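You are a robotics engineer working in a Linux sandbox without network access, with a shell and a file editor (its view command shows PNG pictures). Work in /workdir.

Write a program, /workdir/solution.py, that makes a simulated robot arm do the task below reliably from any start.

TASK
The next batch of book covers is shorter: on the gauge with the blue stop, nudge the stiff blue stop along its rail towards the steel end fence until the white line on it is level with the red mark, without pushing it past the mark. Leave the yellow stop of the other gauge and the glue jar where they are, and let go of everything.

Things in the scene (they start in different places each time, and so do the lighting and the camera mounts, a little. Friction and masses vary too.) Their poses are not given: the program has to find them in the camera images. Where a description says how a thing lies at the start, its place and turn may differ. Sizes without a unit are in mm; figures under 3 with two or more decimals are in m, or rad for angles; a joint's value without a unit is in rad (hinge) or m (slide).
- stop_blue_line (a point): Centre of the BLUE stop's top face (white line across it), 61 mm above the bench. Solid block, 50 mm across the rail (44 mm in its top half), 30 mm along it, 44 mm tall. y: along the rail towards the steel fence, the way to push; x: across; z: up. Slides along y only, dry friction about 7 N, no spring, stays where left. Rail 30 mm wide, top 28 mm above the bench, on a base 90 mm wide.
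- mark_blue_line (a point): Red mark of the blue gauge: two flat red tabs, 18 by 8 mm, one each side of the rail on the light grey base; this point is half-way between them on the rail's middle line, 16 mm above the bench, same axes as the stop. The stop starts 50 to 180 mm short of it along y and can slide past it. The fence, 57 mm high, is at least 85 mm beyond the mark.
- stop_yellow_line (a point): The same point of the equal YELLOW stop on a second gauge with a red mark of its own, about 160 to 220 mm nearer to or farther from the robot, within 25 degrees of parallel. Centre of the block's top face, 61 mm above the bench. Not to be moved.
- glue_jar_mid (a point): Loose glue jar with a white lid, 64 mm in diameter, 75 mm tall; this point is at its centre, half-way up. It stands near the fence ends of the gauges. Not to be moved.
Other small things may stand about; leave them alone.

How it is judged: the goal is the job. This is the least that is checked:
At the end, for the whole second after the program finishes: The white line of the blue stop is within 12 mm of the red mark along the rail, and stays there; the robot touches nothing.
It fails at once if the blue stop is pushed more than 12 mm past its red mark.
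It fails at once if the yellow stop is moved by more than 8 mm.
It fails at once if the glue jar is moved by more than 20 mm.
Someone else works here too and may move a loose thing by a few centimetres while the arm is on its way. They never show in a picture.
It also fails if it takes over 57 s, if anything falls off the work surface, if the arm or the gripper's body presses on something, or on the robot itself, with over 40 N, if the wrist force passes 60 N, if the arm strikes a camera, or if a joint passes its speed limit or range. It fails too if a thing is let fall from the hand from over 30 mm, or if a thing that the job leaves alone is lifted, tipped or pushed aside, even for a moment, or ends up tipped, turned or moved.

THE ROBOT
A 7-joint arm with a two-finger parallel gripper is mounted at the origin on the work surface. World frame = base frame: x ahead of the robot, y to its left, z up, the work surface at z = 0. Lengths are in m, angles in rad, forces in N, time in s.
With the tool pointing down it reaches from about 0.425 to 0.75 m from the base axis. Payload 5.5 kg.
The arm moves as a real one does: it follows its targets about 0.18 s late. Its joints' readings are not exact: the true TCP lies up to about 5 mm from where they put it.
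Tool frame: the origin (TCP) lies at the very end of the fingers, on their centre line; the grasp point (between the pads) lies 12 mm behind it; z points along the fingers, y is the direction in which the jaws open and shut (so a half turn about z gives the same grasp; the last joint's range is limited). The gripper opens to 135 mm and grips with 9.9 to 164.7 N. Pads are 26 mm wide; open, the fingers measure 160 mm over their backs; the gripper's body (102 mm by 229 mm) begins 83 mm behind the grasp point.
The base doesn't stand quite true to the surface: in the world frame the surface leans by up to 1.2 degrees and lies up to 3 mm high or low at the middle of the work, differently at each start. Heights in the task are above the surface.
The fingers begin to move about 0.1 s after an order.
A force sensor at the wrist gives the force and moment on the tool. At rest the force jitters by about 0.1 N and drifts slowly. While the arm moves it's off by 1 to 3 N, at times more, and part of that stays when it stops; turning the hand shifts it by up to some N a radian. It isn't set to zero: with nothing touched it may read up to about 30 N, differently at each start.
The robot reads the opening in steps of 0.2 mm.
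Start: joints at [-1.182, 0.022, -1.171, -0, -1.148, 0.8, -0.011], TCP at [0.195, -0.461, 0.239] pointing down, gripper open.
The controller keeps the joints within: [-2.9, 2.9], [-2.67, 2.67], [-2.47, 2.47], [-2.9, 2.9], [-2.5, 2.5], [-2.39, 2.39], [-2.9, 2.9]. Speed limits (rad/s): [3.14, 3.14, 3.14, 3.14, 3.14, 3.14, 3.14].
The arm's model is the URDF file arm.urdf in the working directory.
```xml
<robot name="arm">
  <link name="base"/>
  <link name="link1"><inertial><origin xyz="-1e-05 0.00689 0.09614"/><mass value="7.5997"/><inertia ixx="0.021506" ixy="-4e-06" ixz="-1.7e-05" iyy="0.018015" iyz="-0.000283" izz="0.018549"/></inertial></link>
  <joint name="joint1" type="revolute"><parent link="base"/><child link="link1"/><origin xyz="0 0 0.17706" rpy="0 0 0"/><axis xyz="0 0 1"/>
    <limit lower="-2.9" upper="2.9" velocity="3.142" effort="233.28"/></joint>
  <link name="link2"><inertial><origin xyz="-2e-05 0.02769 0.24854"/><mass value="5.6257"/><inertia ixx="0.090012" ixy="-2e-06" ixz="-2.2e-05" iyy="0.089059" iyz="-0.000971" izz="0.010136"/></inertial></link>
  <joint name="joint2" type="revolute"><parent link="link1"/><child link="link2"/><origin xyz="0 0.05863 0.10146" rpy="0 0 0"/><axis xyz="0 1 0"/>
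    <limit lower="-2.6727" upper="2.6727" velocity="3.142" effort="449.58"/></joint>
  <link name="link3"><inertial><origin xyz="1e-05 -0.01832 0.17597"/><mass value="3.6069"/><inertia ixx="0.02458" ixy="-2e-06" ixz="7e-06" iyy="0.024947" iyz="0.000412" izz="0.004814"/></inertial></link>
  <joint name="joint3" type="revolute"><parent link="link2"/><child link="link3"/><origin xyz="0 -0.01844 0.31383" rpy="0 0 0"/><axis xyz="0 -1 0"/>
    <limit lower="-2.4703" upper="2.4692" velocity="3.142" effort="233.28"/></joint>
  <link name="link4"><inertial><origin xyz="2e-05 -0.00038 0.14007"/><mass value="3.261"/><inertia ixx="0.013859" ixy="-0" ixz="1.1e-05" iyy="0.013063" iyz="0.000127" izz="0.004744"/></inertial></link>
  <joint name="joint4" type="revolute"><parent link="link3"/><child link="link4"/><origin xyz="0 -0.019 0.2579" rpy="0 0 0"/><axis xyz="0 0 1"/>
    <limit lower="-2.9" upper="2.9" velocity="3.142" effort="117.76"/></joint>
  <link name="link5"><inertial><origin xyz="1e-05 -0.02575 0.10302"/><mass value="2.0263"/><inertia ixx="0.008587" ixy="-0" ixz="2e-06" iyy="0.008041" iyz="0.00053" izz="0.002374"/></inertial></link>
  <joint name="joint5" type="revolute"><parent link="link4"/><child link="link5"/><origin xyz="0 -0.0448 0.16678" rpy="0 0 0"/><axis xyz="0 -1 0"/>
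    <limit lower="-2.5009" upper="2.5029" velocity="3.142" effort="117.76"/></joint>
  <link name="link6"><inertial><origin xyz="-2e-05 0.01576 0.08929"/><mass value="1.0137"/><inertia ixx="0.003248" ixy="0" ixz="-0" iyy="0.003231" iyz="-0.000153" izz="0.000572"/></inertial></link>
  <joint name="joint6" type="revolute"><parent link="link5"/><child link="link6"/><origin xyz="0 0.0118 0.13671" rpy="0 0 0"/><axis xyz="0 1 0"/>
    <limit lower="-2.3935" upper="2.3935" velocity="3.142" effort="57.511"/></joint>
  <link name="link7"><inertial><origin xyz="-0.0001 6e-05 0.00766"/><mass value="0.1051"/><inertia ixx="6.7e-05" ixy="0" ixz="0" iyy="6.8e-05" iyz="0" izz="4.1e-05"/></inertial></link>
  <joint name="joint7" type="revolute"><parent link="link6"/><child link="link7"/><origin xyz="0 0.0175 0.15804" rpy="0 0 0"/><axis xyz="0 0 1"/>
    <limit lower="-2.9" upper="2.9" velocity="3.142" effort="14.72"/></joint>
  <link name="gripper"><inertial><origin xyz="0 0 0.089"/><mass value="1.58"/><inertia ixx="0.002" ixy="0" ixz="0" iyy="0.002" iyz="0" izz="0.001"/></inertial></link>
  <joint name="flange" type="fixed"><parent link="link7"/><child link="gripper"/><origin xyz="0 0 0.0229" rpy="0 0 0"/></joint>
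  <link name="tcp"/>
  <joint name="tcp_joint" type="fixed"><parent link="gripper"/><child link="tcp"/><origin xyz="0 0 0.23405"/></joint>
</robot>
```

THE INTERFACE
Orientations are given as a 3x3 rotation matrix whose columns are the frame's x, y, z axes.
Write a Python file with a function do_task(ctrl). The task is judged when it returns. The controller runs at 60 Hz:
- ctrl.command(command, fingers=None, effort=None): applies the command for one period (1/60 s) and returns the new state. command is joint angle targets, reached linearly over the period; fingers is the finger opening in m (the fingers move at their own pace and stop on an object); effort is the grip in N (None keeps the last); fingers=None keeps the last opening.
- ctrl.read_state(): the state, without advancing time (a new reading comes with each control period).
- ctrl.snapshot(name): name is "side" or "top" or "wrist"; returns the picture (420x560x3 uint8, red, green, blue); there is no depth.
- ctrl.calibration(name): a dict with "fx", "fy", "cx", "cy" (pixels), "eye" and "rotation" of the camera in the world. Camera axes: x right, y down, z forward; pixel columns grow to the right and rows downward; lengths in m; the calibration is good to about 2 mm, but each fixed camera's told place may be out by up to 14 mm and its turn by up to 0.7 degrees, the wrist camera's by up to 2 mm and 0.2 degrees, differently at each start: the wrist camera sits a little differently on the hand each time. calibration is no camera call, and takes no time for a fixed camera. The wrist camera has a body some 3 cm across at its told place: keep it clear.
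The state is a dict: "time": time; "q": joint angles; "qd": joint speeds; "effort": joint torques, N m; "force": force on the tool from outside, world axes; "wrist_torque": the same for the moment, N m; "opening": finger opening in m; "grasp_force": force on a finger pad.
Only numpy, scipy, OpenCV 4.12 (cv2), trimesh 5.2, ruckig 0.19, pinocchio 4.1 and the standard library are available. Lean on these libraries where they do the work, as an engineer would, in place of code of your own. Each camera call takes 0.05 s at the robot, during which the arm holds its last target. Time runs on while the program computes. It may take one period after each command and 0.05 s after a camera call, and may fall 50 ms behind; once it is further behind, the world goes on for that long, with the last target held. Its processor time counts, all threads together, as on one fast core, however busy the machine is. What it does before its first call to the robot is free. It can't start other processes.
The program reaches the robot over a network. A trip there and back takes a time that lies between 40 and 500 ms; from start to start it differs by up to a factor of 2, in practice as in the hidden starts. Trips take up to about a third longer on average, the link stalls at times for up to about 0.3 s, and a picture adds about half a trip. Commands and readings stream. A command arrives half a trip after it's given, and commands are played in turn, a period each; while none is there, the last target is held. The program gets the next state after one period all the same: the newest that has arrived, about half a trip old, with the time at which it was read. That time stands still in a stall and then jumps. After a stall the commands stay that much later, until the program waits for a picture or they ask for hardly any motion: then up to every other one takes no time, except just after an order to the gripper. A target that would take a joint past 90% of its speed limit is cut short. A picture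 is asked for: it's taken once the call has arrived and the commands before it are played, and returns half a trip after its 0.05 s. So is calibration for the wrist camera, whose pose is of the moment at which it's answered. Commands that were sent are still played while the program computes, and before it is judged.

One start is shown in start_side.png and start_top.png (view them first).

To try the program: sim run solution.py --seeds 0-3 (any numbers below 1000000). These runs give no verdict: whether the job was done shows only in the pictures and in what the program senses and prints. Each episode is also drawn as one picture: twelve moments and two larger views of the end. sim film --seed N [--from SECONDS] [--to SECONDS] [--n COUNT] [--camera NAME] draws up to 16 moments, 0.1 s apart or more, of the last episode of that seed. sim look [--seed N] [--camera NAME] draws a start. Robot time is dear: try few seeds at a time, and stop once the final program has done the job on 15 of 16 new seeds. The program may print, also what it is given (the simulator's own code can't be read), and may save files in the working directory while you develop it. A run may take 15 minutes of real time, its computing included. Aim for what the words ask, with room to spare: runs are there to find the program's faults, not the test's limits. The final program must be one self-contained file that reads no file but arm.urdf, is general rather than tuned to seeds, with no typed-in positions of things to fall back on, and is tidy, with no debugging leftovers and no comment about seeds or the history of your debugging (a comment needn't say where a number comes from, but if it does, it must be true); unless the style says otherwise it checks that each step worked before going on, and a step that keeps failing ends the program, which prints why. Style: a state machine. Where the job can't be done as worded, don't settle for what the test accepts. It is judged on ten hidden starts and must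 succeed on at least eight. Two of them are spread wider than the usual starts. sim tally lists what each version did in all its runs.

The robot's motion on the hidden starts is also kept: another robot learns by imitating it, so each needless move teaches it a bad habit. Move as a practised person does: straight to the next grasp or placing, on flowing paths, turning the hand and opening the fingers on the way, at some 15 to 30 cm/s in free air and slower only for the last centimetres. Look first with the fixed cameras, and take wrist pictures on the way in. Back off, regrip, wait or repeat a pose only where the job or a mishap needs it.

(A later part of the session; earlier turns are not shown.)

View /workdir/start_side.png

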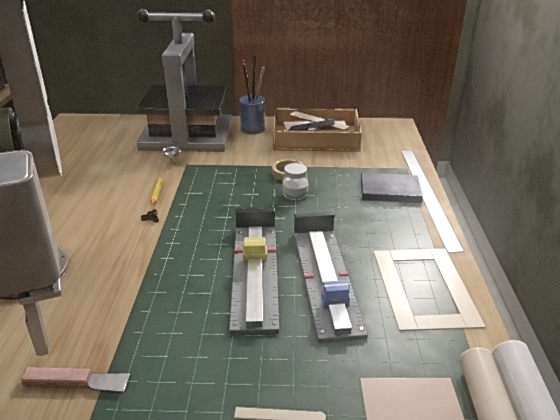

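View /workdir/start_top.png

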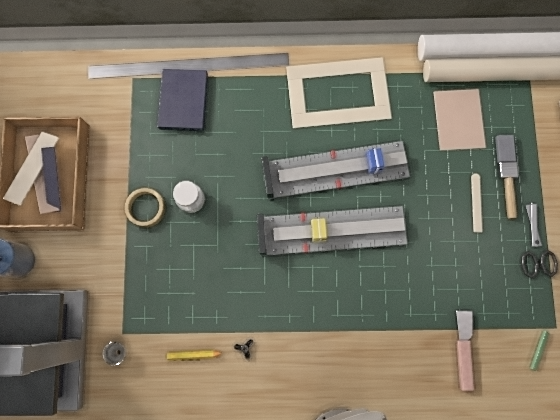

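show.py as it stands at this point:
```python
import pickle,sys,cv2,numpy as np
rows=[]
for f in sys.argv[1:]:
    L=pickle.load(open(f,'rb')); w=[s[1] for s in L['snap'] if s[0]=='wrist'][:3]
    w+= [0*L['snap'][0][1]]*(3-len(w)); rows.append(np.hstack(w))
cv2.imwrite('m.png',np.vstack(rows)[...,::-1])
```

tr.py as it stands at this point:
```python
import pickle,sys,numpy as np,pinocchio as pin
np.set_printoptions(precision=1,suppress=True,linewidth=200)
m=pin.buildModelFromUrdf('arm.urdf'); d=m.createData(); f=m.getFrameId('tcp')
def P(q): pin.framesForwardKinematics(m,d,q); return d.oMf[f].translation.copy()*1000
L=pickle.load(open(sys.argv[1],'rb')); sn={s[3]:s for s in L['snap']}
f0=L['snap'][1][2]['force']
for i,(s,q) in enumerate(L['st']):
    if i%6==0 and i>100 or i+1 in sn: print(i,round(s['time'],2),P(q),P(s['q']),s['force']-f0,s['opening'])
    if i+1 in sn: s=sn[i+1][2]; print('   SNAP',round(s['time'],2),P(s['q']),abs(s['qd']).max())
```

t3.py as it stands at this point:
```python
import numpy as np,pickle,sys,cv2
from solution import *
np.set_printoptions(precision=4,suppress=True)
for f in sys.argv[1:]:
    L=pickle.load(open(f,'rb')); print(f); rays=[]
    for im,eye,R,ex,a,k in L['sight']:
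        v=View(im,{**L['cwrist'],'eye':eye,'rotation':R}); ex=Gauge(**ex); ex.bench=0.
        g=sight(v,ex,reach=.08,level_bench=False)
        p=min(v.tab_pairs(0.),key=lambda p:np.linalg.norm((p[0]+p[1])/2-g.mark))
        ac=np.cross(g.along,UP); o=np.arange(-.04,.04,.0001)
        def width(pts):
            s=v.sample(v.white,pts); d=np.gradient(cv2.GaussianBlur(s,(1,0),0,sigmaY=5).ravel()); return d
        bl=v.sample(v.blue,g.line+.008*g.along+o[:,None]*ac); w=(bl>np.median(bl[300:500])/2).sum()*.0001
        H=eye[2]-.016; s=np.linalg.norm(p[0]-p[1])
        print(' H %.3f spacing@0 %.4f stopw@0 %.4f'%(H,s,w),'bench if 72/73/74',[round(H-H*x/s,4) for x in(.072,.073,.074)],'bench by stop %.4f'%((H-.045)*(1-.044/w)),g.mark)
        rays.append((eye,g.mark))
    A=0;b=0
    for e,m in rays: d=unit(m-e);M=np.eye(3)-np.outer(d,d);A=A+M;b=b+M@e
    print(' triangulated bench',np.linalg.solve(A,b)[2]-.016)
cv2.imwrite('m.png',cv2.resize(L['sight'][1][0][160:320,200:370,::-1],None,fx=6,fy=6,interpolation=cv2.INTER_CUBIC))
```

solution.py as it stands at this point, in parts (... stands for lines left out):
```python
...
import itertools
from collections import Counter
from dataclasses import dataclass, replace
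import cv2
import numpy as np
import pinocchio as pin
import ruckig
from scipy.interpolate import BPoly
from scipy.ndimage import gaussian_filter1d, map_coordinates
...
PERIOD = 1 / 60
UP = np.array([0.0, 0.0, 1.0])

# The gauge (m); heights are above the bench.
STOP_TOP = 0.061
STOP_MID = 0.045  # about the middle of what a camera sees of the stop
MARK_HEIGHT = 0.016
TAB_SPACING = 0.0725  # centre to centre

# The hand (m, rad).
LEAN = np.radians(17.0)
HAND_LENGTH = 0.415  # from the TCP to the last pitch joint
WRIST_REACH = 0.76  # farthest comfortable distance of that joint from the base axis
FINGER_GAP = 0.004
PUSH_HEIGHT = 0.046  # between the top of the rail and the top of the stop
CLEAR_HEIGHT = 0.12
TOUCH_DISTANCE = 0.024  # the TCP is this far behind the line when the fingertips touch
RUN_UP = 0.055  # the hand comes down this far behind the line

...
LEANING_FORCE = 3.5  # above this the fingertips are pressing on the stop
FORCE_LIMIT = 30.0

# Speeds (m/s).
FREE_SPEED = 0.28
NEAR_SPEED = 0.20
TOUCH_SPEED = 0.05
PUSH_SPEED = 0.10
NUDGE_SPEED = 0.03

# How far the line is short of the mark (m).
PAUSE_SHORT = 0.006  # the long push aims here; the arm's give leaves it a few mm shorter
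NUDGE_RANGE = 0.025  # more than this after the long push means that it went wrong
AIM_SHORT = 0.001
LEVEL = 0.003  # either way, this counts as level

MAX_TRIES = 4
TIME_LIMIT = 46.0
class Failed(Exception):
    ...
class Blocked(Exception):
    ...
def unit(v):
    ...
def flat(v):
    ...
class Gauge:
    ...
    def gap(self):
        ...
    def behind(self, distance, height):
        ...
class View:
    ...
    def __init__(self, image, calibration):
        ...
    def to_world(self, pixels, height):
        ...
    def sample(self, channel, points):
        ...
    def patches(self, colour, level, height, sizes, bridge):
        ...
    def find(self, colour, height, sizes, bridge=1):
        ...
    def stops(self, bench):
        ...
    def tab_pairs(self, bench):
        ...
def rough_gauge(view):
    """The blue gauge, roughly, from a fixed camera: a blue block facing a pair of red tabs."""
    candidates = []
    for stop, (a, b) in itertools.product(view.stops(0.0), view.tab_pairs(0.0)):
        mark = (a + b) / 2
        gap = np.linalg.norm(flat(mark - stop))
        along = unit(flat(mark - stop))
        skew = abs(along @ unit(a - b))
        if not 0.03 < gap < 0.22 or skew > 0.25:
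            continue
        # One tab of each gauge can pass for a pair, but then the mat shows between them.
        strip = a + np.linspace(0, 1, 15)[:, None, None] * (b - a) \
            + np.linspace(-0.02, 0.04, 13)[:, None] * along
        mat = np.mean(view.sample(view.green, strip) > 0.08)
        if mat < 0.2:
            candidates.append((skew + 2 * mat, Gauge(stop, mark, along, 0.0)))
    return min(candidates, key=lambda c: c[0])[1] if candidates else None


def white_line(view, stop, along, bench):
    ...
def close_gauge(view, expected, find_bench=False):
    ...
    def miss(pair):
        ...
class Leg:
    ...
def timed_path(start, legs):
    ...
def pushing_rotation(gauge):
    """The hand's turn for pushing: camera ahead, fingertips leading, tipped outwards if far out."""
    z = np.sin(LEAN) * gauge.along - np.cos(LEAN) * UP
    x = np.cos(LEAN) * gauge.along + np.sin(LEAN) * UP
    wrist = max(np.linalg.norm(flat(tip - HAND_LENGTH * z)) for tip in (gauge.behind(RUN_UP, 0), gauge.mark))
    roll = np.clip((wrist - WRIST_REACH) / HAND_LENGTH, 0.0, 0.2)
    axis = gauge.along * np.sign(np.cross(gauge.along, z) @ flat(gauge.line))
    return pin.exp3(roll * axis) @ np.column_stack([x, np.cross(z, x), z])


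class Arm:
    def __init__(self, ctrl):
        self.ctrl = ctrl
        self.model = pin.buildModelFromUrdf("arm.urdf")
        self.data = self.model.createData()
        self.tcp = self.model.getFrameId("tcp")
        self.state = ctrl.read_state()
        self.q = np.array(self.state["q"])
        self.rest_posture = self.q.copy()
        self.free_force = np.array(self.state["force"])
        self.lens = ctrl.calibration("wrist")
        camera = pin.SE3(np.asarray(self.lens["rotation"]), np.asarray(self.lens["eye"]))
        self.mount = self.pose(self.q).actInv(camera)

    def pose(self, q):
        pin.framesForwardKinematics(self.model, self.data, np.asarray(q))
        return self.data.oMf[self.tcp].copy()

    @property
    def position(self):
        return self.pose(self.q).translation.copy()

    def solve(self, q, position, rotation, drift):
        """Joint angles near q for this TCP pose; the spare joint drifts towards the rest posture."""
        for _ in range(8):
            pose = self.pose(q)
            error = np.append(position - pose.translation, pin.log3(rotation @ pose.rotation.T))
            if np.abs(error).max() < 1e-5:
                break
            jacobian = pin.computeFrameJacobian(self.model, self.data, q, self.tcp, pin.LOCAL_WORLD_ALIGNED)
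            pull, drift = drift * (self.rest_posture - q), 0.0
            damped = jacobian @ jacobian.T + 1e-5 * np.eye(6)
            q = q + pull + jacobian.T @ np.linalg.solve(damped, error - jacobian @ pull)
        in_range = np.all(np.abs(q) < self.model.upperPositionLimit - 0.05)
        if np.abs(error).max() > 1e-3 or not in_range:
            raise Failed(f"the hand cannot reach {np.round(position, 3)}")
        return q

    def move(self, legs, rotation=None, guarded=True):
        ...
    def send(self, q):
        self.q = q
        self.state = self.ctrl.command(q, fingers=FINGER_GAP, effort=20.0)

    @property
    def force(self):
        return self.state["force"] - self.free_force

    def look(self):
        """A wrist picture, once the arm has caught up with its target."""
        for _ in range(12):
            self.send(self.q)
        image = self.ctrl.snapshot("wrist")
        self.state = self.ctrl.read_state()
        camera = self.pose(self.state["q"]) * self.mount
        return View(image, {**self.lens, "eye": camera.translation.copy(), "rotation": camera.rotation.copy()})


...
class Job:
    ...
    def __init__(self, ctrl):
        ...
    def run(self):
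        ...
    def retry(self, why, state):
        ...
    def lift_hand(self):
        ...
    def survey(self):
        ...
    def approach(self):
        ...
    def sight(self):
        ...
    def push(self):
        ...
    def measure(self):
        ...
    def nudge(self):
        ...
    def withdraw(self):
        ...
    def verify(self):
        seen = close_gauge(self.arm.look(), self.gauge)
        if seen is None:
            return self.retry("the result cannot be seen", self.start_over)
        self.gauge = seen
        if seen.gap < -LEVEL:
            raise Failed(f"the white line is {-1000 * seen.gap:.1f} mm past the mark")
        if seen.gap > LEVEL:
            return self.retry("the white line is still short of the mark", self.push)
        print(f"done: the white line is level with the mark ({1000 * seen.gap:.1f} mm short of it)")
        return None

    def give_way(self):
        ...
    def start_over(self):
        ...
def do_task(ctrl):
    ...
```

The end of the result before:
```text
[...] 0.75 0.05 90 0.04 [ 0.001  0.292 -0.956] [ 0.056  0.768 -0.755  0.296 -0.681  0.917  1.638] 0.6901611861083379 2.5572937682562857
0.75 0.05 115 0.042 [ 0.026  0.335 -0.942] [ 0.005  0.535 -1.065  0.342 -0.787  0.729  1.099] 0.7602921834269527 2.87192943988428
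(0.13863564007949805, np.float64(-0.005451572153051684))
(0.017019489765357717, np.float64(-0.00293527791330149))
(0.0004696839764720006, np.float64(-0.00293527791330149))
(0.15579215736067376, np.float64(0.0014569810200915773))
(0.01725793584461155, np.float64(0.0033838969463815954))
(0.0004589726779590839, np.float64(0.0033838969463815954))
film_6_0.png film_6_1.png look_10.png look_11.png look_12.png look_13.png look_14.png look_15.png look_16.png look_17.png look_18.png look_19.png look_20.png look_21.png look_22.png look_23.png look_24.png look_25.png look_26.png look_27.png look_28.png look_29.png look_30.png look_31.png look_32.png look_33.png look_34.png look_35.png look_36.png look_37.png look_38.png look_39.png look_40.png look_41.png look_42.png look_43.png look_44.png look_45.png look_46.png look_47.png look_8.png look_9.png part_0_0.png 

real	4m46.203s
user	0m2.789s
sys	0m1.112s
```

```bash
cd /workdir; cat > t5.py <<'E'
import pickle,glob,cv2,numpy as np
from solution import *
D=pickle.load(open(sorted(glob.glob('data/p*'))[2],'rb')); T=[]
class C:
    def read_state(s): return D['s']
    def calibration(s,n): return D['c'+n]
    def command(s,q,**k): return D['s']
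for i in range(8,48):
    im=cv2.imread(f'pics/look_{i}.png'); v=View(im[...,::-1],D['ctop']); g=rough_gauge(v)
    if g is not None:
        for p in(g.line,g.mark):
            l=(p-v.eye)@v.rotation; cv2.drawMarker(im,tuple(int(x) for x in l[:2]/l[2]*v.focal+v.centre),(0,255,0),0,7)
        j=Job(C()); j.gauge=g; ok='ok'
        try: j.approach(); j.push(); j.withdraw()
        except Failed as e: ok=e
        print(i+92,g.line[:2].round(2),round(np.degrees(np.arctan2(g.along[1],g.along[0]))),round(g.gap,3),len(v.stops(0)),len(v.tab_pairs(0)),ok)
    else: print(i+92,None)
    c=im[90:330,200:470].copy(); cv2.putText(c,str(i+92),(3,15),0,.5,(0,255,255)); T.append(c)
cv2.imwrite('m.png',np.vstack([np.hstack(T[k:k+8]) for k in range(0,40,8)]))
E
python3 t5.py
```

View /workdir/m.png

```text
100 [0.45 0.05] 83 0.153 1 2 ok
101 [ 0.66 -0.13] 92 0.14 1 2 ok
102 [ 0.52 -0.03] 88 0.06 1 1 ok
103 [ 0.64 -0.21] 99 0.136 1 2 ok
104 [0.47 0.05] 83 0.084 1 2 ok
105 [ 0.5  -0.06] 91 0.122 1 3 ok
106 [ 0.6  -0.04] 92 0.148 2 2 ok
107 [0.48 0.04] 96 0.07 1 2 ok
108 [ 0.46 -0.17] 87 0.136 1 2 ok
109 [0.55 0.04] 87 0.143 1 2 ok
110 [0.65 0.06] 91 0.112 1 2 ok
111 [ 0.49 -0.11] 95 0.079 1 2 ok
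112 [ 0.52 -0.1 ] 80 0.08 1 2 ok
113 [ 0.55 -0.22] 94 0.103 1 2 ok
114 [0.55 0.04] 93 0.066 2 2 ok
115 [ 0.62 -0.14] 99 0.08 1 2 ok
116 [ 0.53 -0.04] 102 0.115 1 2 ok
117 [ 0.43 -0.04] 88 0.129 1 2 ok
118 [ 0.66 -0.03] 87 0.077 1 2 ok
119 [ 0.47 -0.08] 84 0.096 1 2 ok
120 [ 0.42 -0.19] 95 0.084 1 2 ok
121 [ 0.46 -0.04] 94 0.134 1 2 ok
122 [ 0.45 -0.22] 86 0.077 1 2 ok
123 [0.58 0.06] 85 0.11 1 5 ok
124 [ 0.6  -0.11] 97 0.104 2 2 ok
125 [ 0.46 -0.15] 86 0.148 1 2 ok
126 [0.55 0.01] 102 0.149 1 2 ok
127 [ 0.47 -0.07] 99 0.159 1 2 ok
128 [ 0.63 -0.04] 89 0.158 1 2 ok
129 [ 0.67 -0.1 ] 101 0.078 1 3 ok
130 [0.54 0.04] 89 0.109 1 2 ok
131 [0.49 0.03] 83 0.16 1 2 ok
132 [ 0.6  -0.11] 102 0.17 1 2 ok
133 [ 0.43 -0.  ] 85 0.135 1 2 ok
134 [ 0.65 -0.  ] 97 0.147 1 2 ok
135 [ 0.5  -0.19] 103 0.127 1 2 ok
136 [0.51 0.  ] 89 0.113 1 2 ok
137 [ 0.5  -0.02] 95 0.143 4 2 ok
138 [ 0.45 -0.02] 101 0.119 1 3 ok
139 [0.47 0.04] 81 0.093 1 2 ok
```

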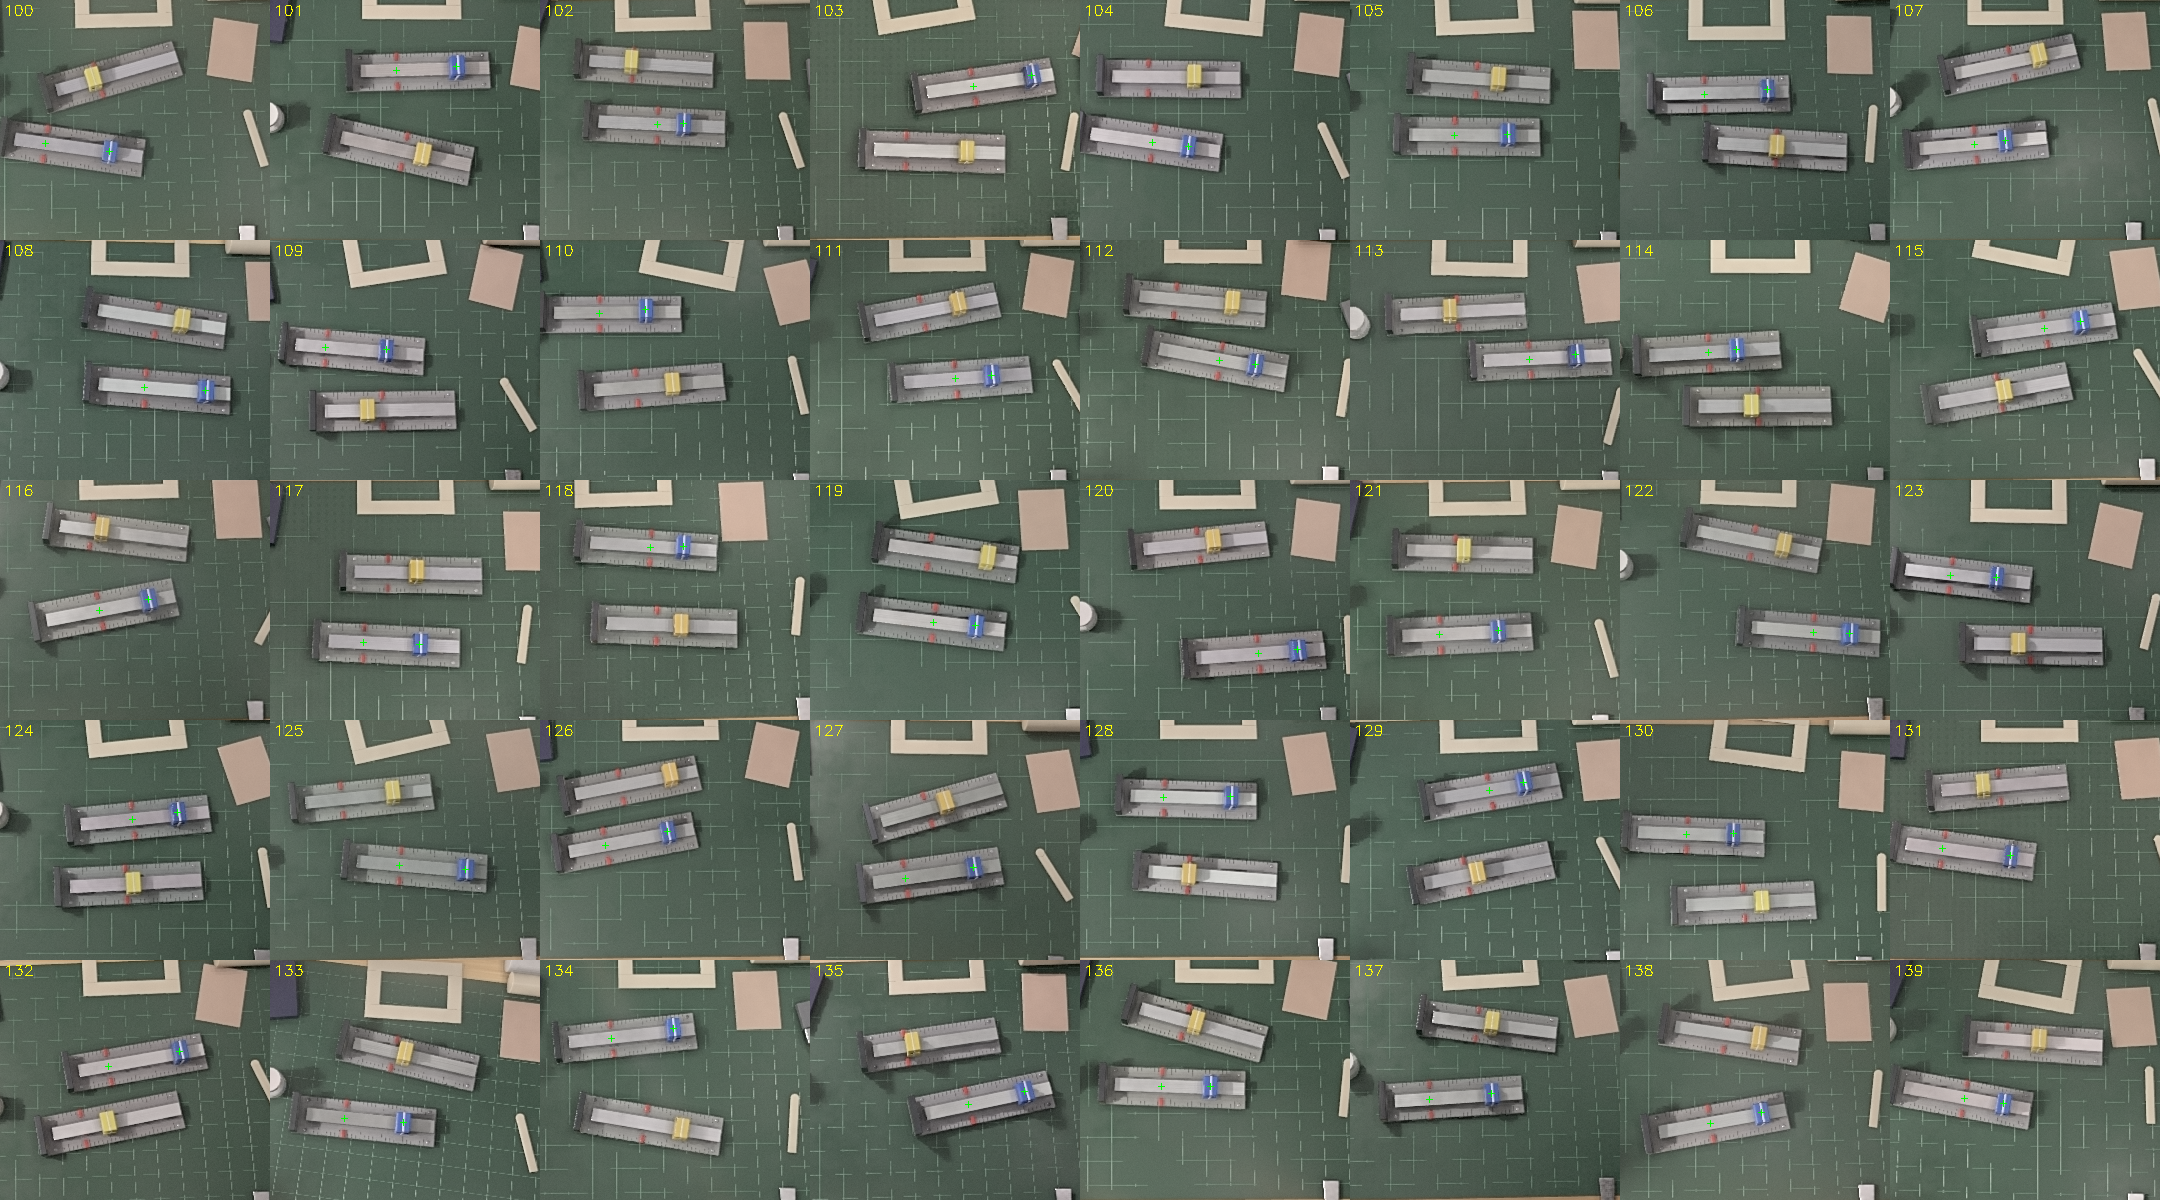

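```bash
cd /workdir; python3 - <<'E'
s=open('solution.py').read()
a='''        if mat < 0.2:
            candidates.append((skew + 2 * mat, Gauge(stop, mark, along, 0.0)))
'''
b='''        # The steel fence faces the tabs too and can look faintly blue.
        blueness = view.sample(view.blue, stop + np.linspace(-0.01, 0.01, 5)[:, None] * along).max()
        if mat < 0.2:
            candidates.append((skew + 2 * mat - 3 * blueness, Gauge(stop, mark, along, 0.0)))
'''
assert a in s
s=s.replace(a,b).replace('WRIST_REACH = 0.76','WRIST_REACH = 0.75')
open('solution.py','w').write(s)
E
python3 t5.py | awk '{print $NF}' | sort | uniq -c; rm data/r*; cat solution.py devtail.py > dev.py; sim run dev.py --seeds 102,103,120,132; python3 show.py data/r*
```

View /workdir/m.png

```text
     40 ok
seed 102: ran (7.86 s)
  peaks (forces smoothed over 0.04 s; joint_speed as a share of its limit): {'wrist_N': 11.7, 'joint_speed': 0.25}
  printed:
    survey {'line': [0.5448, -0.0479, 0.045], 'mark': [0.5496, 0.0125, 0.016], 'ang': 85.4, 'bench': 0.0, 'gap': 60.7}
    2.73 sight {'line': [0.5336, -0.0574, 0.0523], 'mark': [0.538, 0.0016, 0.0073], 'ang': 85.9, 'bench': -0.0087, 'gap': 59.1}
    4.72 sight {'line': [0.5361, -0.0069, 0.0523], 'mark': [0.537, 0.0025, 0.0073], 'ang': 85.8, 'bench': -0.0087, 'gap': 9.4}
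    6.33 sight {'line': [0.5367, 0.0009, 0.0523], 'mark': [0.5372, 0.0008, 0.0073], 'ang': 86.2, 'bench': -0.0087, 'gap': -0.1}
    done: the white line is level with the mark (-0.1 mm short of it)
    data/r1799217179055325676.pkl
seed 103: ran (8.56 s)
  peaks (forces smoothed over 0.04 s; joint_speed as a share of its limit): {'wrist_N': 11.1, 'joint_speed': 0.2}
  printed:
    survey {'line': [0.6171, -0.2059, 0.045], 'mark': [0.5998, -0.0743, 0.016], 'ang': 97.5, 'bench': 0.0, 'gap': 132.7}
    2.67 sight {'line': [0.6188, -0.235, 0.0562], 'mark': [0.6022, -0.1033, 0.0112], 'ang': 97.2, 'bench': -0.0048, 'gap': 132.8}
    5.42 sight {'line': [0.6017, -0.1105, 0.0562], 'mark': [0.6019, -0.103, 0.0112], 'ang': 97.3, 'bench': -0.0048, 'gap': 7.4}
    7.0 sight {'line': [0.6012, -0.1053, 0.0562], 'mark': [0.6019, -0.1035, 0.0112], 'ang': 97.4, 'bench': -0.0048, 'gap': 1.6}
    done: the white line is level with the mark (1.6 mm short of it)
    data/r1799217180568013038.pkl
seed 120: ran (7.58 s)
  peaks (forces smoothed over 0.04 s; joint_speed as a share of its limit): {'wrist_N': 11.2, 'joint_speed': 0.25}
  printed:
    survey {'line': [0.4233, -0.2237, 0.045], 'mark': [0.4181, -0.1399, 0.016], 'ang': 93.5, 'bench': 0.0, 'gap': 84.0}
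    2.12 sight {'line': [0.4213, -0.2126, 0.0569], 'mark': [0.4163, -0.1293, 0.0119], 'ang': 93.4, 'bench': -0.0041, 'gap': 83.4}
    4.37 sight {'line': [0.4163, -0.1361, 0.0569], 'mark': [0.4158, -0.1276, 0.0119], 'ang': 93.2, 'bench': -0.0041, 'gap': 8.6}
    5.99 sight {'line': [0.4157, -0.1284, 0.0569], 'mark': [0.4156, -0.1301, 0.0119], 'ang': 92.8, 'bench': -0.0041, 'gap': -1.7}
    done: the white line is level with the mark (-1.7 mm short of it)
    data/r1799217179065173124.pkl
seed 132: ran (9.14 s)
  peaks (forces smoothed over 0.04 s; joint_speed as a share of its limit): {'wrist_N': 10.71, 'joint_speed': 0.21}
  printed:
    survey {'line': [0.6274, -0.1257, 0.045], 'mark': [0.6046, 0.0418, 0.016], 'ang': 97.7, 'bench': 0.0, 'gap': 169.1}
    2.76 sight {'line': [0.6197, -0.1204, 0.0543], 'mark': [0.5958, 0.0483, 0.0093], 'ang': 98.1, 'bench': -0.0067, 'gap': 170.4}
    6.17 sight {'line': [0.5976, 0.0386, 0.0543], 'mark': [0.597, 0.0447, 0.0093], 'ang': 97.9, 'bench': -0.0067, 'gap': 6.1}
    7.64 sight {'line': [0.5967, 0.0433, 0.0543], 'mark': [0.5968, 0.0446, 0.0093], 'ang': 98.0, 'bench': -0.0067, 'gap': 1.3}
    done: the white line is level with the mark (1.3 mm short of it)
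    data/r1799217182471372080.pkl
seed 102 drawn, picture: /workdir/pics/film_10_102.png
seed 103 drawn, picture: /workdir/pics/film_10_103.png
seed 120 drawn, picture: /workdir/pics/film_10_120.png
seed 132 drawn, picture: /workdir/pics/film_10_132.png
4 run
```

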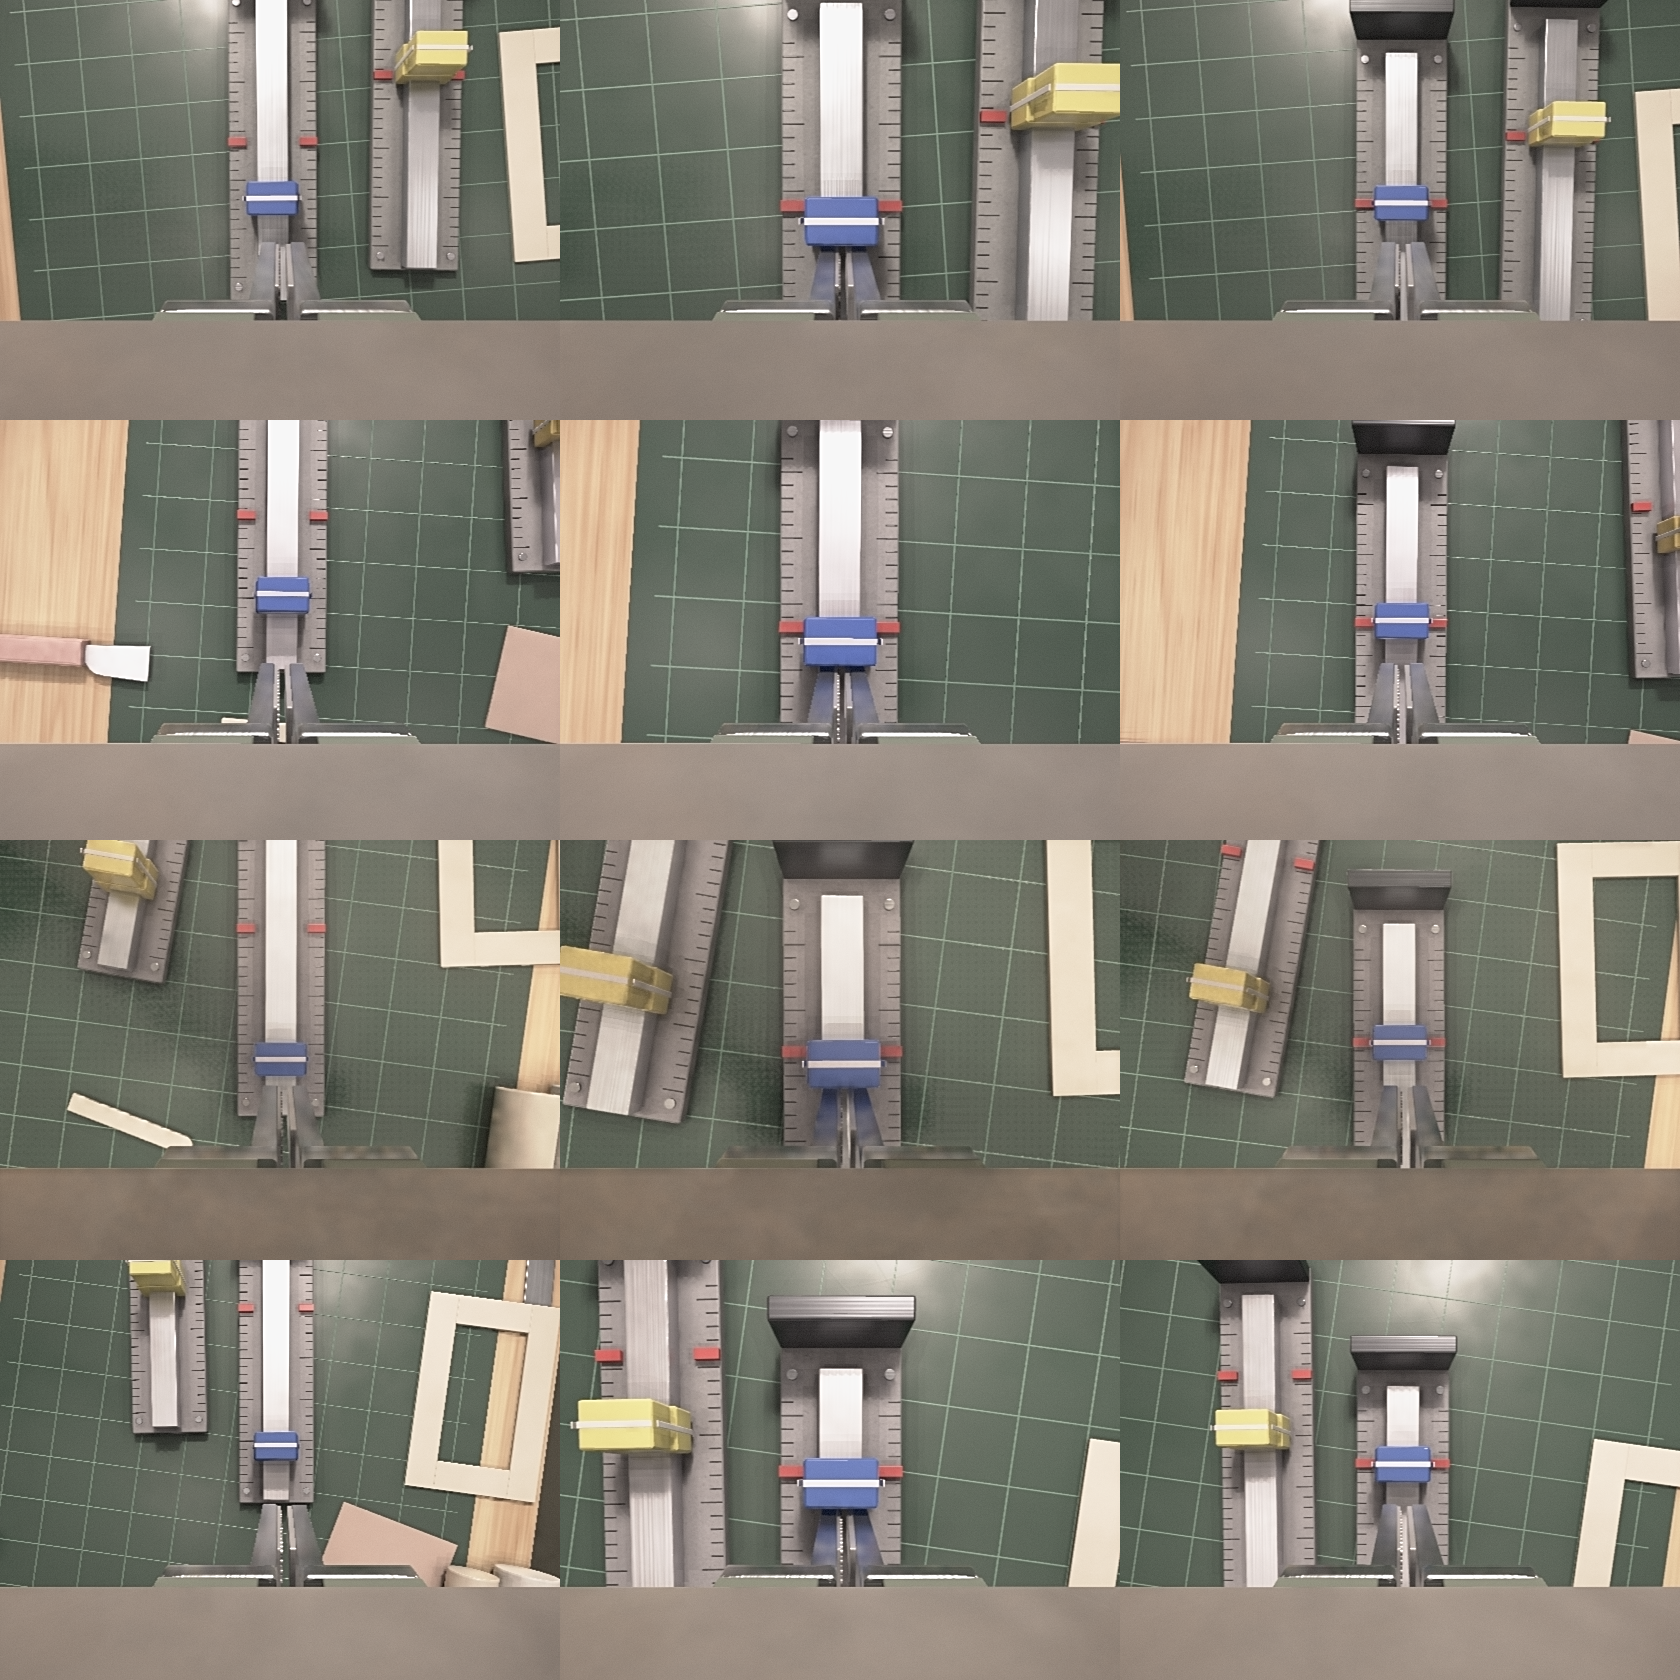

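```bash
cd /workdir; sed -i 's/g=sight(v,ex,reach=.08,level_bench=False)/g=close_gauge(v,ex)/' t3.py; python3 t3.py data/r* | sed 's/np.float64//g'; python3 tr.py data/r1799217179065173124.pkl | tail -32;python3 tr.py data/r1799217179055325676.pkl | tail -28; python3 -c "
import pickle,cv2,numpy as np
L=pickle.load(open('data/r1799217179065173124.pkl','rb'))
cv2.imwrite('m.png',np.hstack([cv2.resize(s[0][170:270,210:350,::-1],None,fx=6,fy=6,interpolation=cv2.INTER_CUBIC) for s in L['sight'][1:]]))"
```

View /workdir/m.png

```text
data/r1799217179055325676.pkl
 H 0.317 spacing@0 0.0706 stopw@0 0.0446 bench if 72/73/74 [(-0.0065), (-0.011), (-0.0155)] bench by stop 0.0037 [ 0.538  -0.0003  0.016 ]
 H 0.231 spacing@0 0.0714 stopw@0 0.0419 bench if 72/73/74 [(-0.0018), (-0.0051), (-0.0083)] bench by stop -0.0093 [0.5369 0.0025 0.016 ]
 H 0.308 spacing@0 0.0726 stopw@0 0.0448 bench if 72/73/74 [(0.0025), (-0.0018), (-0.006)] bench by stop 0.0047 [0.5372 0.0007 0.016 ]
 triangulated bench -0.009971690617640201
data/r1799217179065173124.pkl
 H 0.317 spacing@0 0.0716 stopw@0 0.0457 bench if 72/73/74 [(-0.0019), (-0.0063), (-0.0108)] bench by stop 0.0101 [ 0.4164 -0.1308  0.016 ]
 H 0.238 spacing@0 0.0730 stopw@0 0.0430 bench if 72/73/74 [(0.0033), (-0.0), (-0.0033)] bench by stop -0.0045 [ 0.4158 -0.1276  0.016 ]
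 H 0.312 spacing@0 0.0739 stopw@0 0.0454 bench if 72/73/74 [(0.008), (0.0037), (-0.0005)] bench by stop 0.0082 [ 0.4156 -0.1302  0.016 ]
 triangulated bench -0.005930229928455077
data/r1799217180568013038.pkl
 H 0.323 spacing@0 0.0714 stopw@0 0.0447 bench if 72/73/74 [(-0.0025), (-0.007), (-0.0115)] bench by stop 0.0043 [ 0.6024 -0.1051  0.016 ]
 H 0.237 spacing@0 0.0730 stopw@0 0.0421 bench if 72/73/74 [(0.0033), (0.0), (-0.0032)] bench by stop -0.0087 [ 0.6017 -0.103   0.016 ]
 H 0.310 spacing@0 0.0748 stopw@0 0.0440 bench if 72/73/74 [(0.0115), (0.0073), (0.0032)] bench by stop 0.0000 [ 0.6018 -0.1037  0.016 ]
 triangulated bench -0.005152376991308766
data/r1799217182471372080.pkl
 H 0.385 spacing@0 0.0713 stopw@0 0.0467 bench if 72/73/74 [(-0.004), (-0.0094), (-0.0148)] bench by stop 0.0196 [0.5963 0.045  0.016 ]
 H 0.235 spacing@0 0.0739 stopw@0 0.0433 bench if 72/73/74 [(0.0062), (0.003), (-0.0002)] bench by stop -0.0031 [0.5969 0.0448 0.016 ]
 H 0.310 spacing@0 0.0750 stopw@0 0.0461 bench if 72/73/74 [(0.0125), (0.0084), (0.0043)] bench by stop 0.0121 [0.5967 0.0445 0.016 ]
 triangulated bench 0.0008338449850553119
150 3.03 [ 423.6 -250.8   42.4] [ 427.4 -270.8   82.1] [-0.7 -0.7 -0.3] 0.004056
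156 3.13 [ 423.3 -245.4   41.9] [ 426.9 -265.5   63.9] [-0.5 -0.8 -0.8] 0.004056
162 3.23 [ 422.9 -238.6   41.9] [ 425.2 -257.8   48.6] [-0.5 -0.2 -1.4] 0.004056
168 3.33 [ 422.3 -228.9   41.9] [ 424.5 -251.4   42.3] [ 0.2  0.1 -1.6] 0.004056
174 3.43 [ 421.7 -218.9   41.9] [ 425.1 -247.    41.1] [ 0.8 -1.  -0.3] 0.004056
180 3.53 [ 421.1 -208.9   41.9] [ 424.1 -240.2   41.2] [  1.4 -10.2  -1.5] 0.004056
186 3.63 [ 420.5 -198.9   41.9] [ 423.8 -233.1   41.3] [ 0.1 -9.8 -2.5] 0.004056
192 3.73 [ 419.9 -189.    41.9] [ 423.3 -223.4   41.2] [-0.  -9.1 -5.3] 0.004056
198 3.83 [ 419.3 -179.    41.9] [ 422.8 -214.3   41.1] [-0.4 -8.5 -5.6] 0.004056
204 3.83 [ 418.7 -169.    41.9] [ 422.8 -214.3   41.1] [-0.4 -8.5 -5.6] 0.004056
210 4.03 [ 418.2 -161.3   41.9] [ 421.8 -194.4   41.1] [ 1.  -7.  -6.9] 0.004056
216 4.13 [ 418.1 -159.3   41.9] [ 421.5 -189.2   41. ] [ 1.  -8.7 -6.7] 0.004056
222 4.23 [ 418.1 -159.3   41.9] [ 421.2 -182.9   41. ] [ 0.7 -9.3 -6.9] 0.004056
228 4.33 [ 418.1 -159.3   41.9] [ 420.8 -175.1   41. ] [ 0.8 -7.7 -7.7] 0.004056
230 4.37 [ 418.1 -159.3   41.9] [ 420.6 -171.7   41. ] [ 1.  -7.3 -7.9] 0.004056
   SNAP 4.59 [ 420.2 -163.7   41.1] 0.016641657247078508
234 4.65 [ 418.1 -159.    41.9] [ 420.2 -163.4   41.1] [ 1.3 -7.  -6.5] 0.004056
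240 4.76 [ 417.9 -156.4   41.9] [ 420.2 -163.2   41.1] [ 1.6 -6.9 -6.3] 0.004056
246 4.85 [ 417.8 -153.4   41.9] [ 420.2 -163.1   41.1] [ 1.6 -7.3 -6.5] 0.004056
252 4.96 [ 417.7 -151.7   41.9] [ 420.1 -162.2   41.1] [ 1.8 -7.6 -6.4] 0.004056
258 5.06 [ 417.7 -152.    41.9] [ 420.  -160.1   41.1] [ 1.5 -7.5 -6.9] 0.004056
264 5.15 [ 417.9 -156.1   42.9] [ 419.9 -157.8   41.1] [ 2.  -7.1 -7.4] 0.004056
270 5.26 [ 418.4 -163.7   51.9] [ 419.8 -156.2   41.1] [ 1.7 -7.2 -6.6] 0.004056
276 5.36 [ 418.7 -168.6   69.6] [ 419.8 -156.1   41.1] [ 1.9 -7.  -6.6] 0.004056
282 5.45 [ 418.8 -170.9   89.3] [ 420.5 -157.4   42.8] [ 0.7  0.8 -2.6] 0.004056
288 5.56 [ 418.8 -171.5  105.4] [ 420.5 -162.1   53.7] [ 1.2 -0.2 -1.4] 0.004056
294 5.66 [ 418.9 -171.7  114. ] [ 420.2 -166.8   69.3] [ 0.4 -1.2  0.3] 0.004056
300 5.76 [ 418.9 -171.7  115.9] [ 420.1 -169.1   85. ] [ 0.4 -0.2  0.7] 0.004056
306 5.86 [ 418.9 -171.7  115.9] [ 419.4 -169.7   98.9] [0.6 0.3 1.4] 0.004056
312 5.96 [ 418.9 -171.7  115.9] [ 419.2 -170.6  108.6] [-0.4 -0.3  0.3] 0.004056
314 5.99 [ 418.9 -171.7  115.9] [ 419.2 -170.8  110.5] [ 0.1 -0.   0.2] 0.004056
   SNAP 6.22 [ 418.9 -171.5  115. ] 0.008590435823538864
198 3.72 [531.3 -90.2  37.3] [ 534.1 -102.9   56.4] [ 0.3 -1.  -0.6] 0.004056
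204 3.82 [531.8 -83.4  37.3] [532.5 -99.3  44.6] [ 0.4  0.2 -1.2] 0.004056
210 3.92 [532.5 -73.6  37.3] [531.1 -93.9  38. ] [ 0.7 -0.2 -0.1] 0.004056
216 4.02 [533.2 -63.7  37.3] [530.5 -87.4  34.6] [ 0.1 -0.6 -1. ] 0.004056
222 4.11 [533.9 -53.7  37.3] [531.1 -81.5  34.5] [-4.  -8.7 -0. ] 0.004056
228 4.11 [534.6 -43.7  37.3] [531.1 -81.5  34.5] [-4.  -8.7 -0. ] 0.004056
234 4.32 [535.3 -34.2  37.3] [532.6 -65.2  34.6] [-6.7 -5.6  4.3] 0.004056
240 4.42 [535.7 -28.9  37.3] [533.1 -60.6  34.6] [-6.2 -8.2  5. ] 0.004056
246 4.52 [535.7 -28.3  37.3] [533.9 -53.9  34.5] [-6.1 -8.   4.7] 0.004056
252 4.62 [535.7 -28.3  37.3] [534.7 -45.8  34.4] [-6.1 -7.2  6.3] 0.004056
258 4.72 [535.7 -28.3  37.3] [535.2 -39.1  34.4] [-4.3 -7.1  5.7] 0.004056
   SNAP 4.9 [535.7 -34.9  34.4] 0.012854305251486571
264 5.0 [535.8 -27.4  37.3] [535.7 -34.5  34.4] [-4.2 -6.8  6.3] 0.004056
270 5.1 [536.  -24.5  37.3] [535.7 -34.4  34.4] [-4.2 -6.6  6.1] 0.004056
276 5.2 [536.2 -21.5  37.3] [535.7 -33.9  34.4] [-4.4 -7.1  6.4] 0.004056
282 5.3 [536.3 -19.9  37.3] [535.9 -32.3  34.3] [-4.3 -6.9  5.9] 0.004056
288 5.4 [536.3 -20.2  37.3] [536.1 -29.9  34.3] [-4.  -6.6  6.4] 0.004056
294 5.5 [536.  -24.4  38.3] [536.3 -27.9  34.3] [-4.3 -6.2  6.5] 0.004056
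300 5.6 [535.4 -31.9  47.3] [536.4 -27.2  34.3] [-4.  -6.3  6.1] 0.004056
306 5.7 [535.1 -36.9  65. ] [536.4 -27.2  34.3] [-1.7 -3.9  4.5] 0.004056
312 5.8 [534.9 -39.1  84.6] [536.1 -29.1  36.4] [ 1.2  1.3 -3.1] 0.004056
318 5.9 [534.9 -39.8 100.8] [535.2 -32.9  49.9] [ 0.6 -0.  -0.1] 0.004056
324 6.0 [534.9 -39.9 109.4] [535.5 -36.8  69.4] [-0.3 -0.2  0.3] 0.004056
330 6.1 [534.9 -39.9 111.3] [535.8 -38.9  88.2] [ 0.7 -1.   0.3] 0.004056
336 6.2 [534.9 -39.9 111.3] [535.8 -39.8 101.6] [ 0.2 -0.2  1.5] 0.004056
342 6.3 [534.9 -39.9 111.3] [535.5 -40.  108. ] [-0.3  0.3  0.5] 0.004056
344 6.33 [534.9 -39.9 111.3] [535.4 -40.  109. ] [0.4 0.4 0.1] 0.004056
   SNAP 6.52 [534.9 -39.9 110.7] 0.007779900324729432
```

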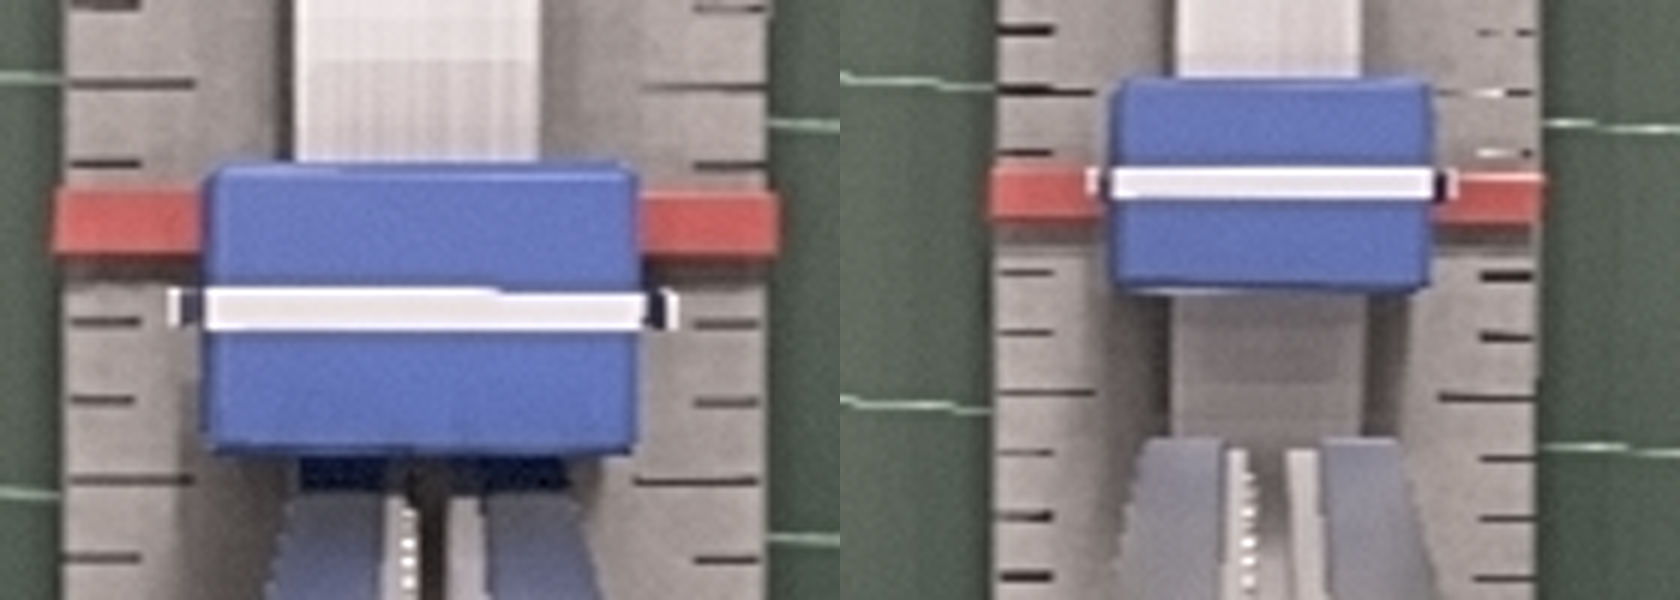

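```bash
cd /workdir; python3 - <<'E'
s=open('solution.py').read()
def rep(a,b):
    global s
    assert s.count(a)==1,a
    s=s.replace(a,b)
rep('TAB_SPACING = 0.0725 ','TAB_SPACING = 0.072 ')
rep('NUDGE_SPEED = 0.03\n','NUDGE_SPEED = 0.03\nSETTLED_SPEED = 0.025  # a hand that reads this slow is at rest by the time a picture is taken\n')
rep('''        for _ in range(12):
            self.send(self.q)
''','''        for held in range(1, 90):
            self.send(self.q)
            if held >= 12 and self.speed < SETTLED_SPEED:
                break
''')
rep('''    def look(self):''','''    @property
    def speed(self):
        return np.linalg.norm(self.jacobian(self.state["q"])[:3] @ self.state["qd"])

    def look(self):''')
rep('''jacobian = pin.computeFrameJacobian(self.model, self.data, q, self.tcp, pin.LOCAL_WORLD_ALIGNED)''','jacobian = self.jacobian(q)')
rep('''    @property
    def position(self):''','''    def jacobian(self, q):
        return pin.computeFrameJacobian(self.model, self.data, np.asarray(q), self.tcp, pin.LOCAL_WORLD_ALIGNED)

    @property
    def position(self):''')
rep('''        print(f"done: the white line is level with the mark ({1000 * seen.gap:.1f} mm short of it)")
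''','''        side = "short of" if seen.gap >= 0 else "past"
        print(f"done: the white line is {1000 * abs(seen.gap):.1f} mm {side} the mark")
''')
open('solution.py','w').write(s)
E
cat solution.py devtail.py > dev.py; cat >> dev.py <<'E'
_n=Job.nudge; _p=Job.push; _s=Job.sight; K=Counter()
def nudge(self):
    K['n']+=1
    return self.withdraw if K['n']==1 else _n(self)
def push(self):
    global FORCE_LIMIT
    K['p']+=1; FORCE_LIMIT=6. if K['p']==1 else 30.
    try: return _p(self)
    finally: FORCE_LIMIT=30.
Job.nudge=nudge; Job.push=push
E
sim run dev.py --seeds 120,126
```

```text
seed 120: ran (13.61 s)
  peaks (forces smoothed over 0.04 s; joint_speed as a share of its limit): {'wrist_N': 11.32, 'joint_speed': 0.25}
  printed:
    survey {'line': [0.4233, -0.2237, 0.045], 'mark': [0.4181, -0.1399, 0.016], 'ang': 93.5, 'bench': 0.0, 'gap': 84.0}
    2.2 sight {'line': [0.4207, -0.2129, 0.0599], 'mark': [0.4159, -0.1299, 0.0149], 'ang': 93.3, 'bench': -0.0011, 'gap': 83.1}
    the hand meets too much force; trying again
    5.55 sight {'line': [0.4183, -0.1862, 0.0599], 'mark': [0.4159, -0.1269, 0.0149], 'ang': 97.3, 'bench': -0.0011, 'gap': 59.1}
    7.62 sight {'line': [0.4158, -0.1361, 0.0599], 'mark': [0.4162, -0.1296, 0.0149], 'ang': 93.0, 'bench': -0.0011, 'gap': 6.4}
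    8.95 sight {'line': [0.4157, -0.1361, 0.0599], 'mark': [0.4159, -0.1298, 0.0149], 'ang': 93.1, 'bench': -0.0011, 'gap': 6.2}
    the white line is still short of the mark; trying again
    10.42 sight {'line': [0.416, -0.1344, 0.0599], 'mark': [0.4159, -0.1294, 0.0149], 'ang': 92.9, 'bench': -0.0011, 'gap': 5.0}
    12.01 sight {'line': [0.4157, -0.1317, 0.0599], 'mark': [0.416, -0.13, 0.0149], 'ang': 93.0, 'bench': -0.0011, 'gap': 1.6}
    done: the white line is 1.6 mm short of the mark
    data/r1799217255739785484.pkl
seed 126: ran (15.38 s)
  peaks (forces smoothed over 0.04 s; joint_speed as a share of its limit): {'wrist_N': 11.99, 'joint_speed': 0.21}
  printed:
    survey {'line': [0.5412, -0.006, 0.045], 'mark': [0.5146, 0.1404, 0.016], 'ang': 100.3, 'bench': 0.0, 'gap': 148.8}
    2.97 sight {'line': [0.539, -0.0044, 0.0562], 'mark': [0.5143, 0.1408, 0.0112], 'ang': 99.7, 'bench': -0.0048, 'gap': 147.3}
    the hand meets too much force; trying again
    6.84 sight {'line': [0.5349, 0.0165, 0.0562], 'mark': [0.5137, 0.1406, 0.0112], 'ang': 99.7, 'bench': -0.0048, 'gap': 126.0}
    9.65 sight {'line': [0.5153, 0.1326, 0.0562], 'mark': [0.5145, 0.1401, 0.0112], 'ang': 99.9, 'bench': -0.0048, 'gap': 7.5}
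    10.88 sight {'line': [0.5155, 0.133, 0.0562], 'mark': [0.5144, 0.1398, 0.0112], 'ang': 100.0, 'bench': -0.0048, 'gap': 6.9}
    the white line is still short of the mark; trying again
    12.33 sight {'line': [0.5149, 0.1357, 0.0562], 'mark': [0.5145, 0.1402, 0.0112], 'ang': 99.8, 'bench': -0.0048, 'gap': 4.5}
    13.82 sight {'line': [0.5146, 0.1386, 0.0562], 'mark': [0.5145, 0.14, 0.0112], 'ang': 100.0, 'bench': -0.0048, 'gap': 1.4}
    done: the white line is 1.4 mm short of the mark
    data/r1799217258676990924.pkl
seed 120 drawn, picture: /workdir/pics/film_12_120.png
seed 126 drawn, picture: /workdir/pics/film_12_126.png
2 run
```

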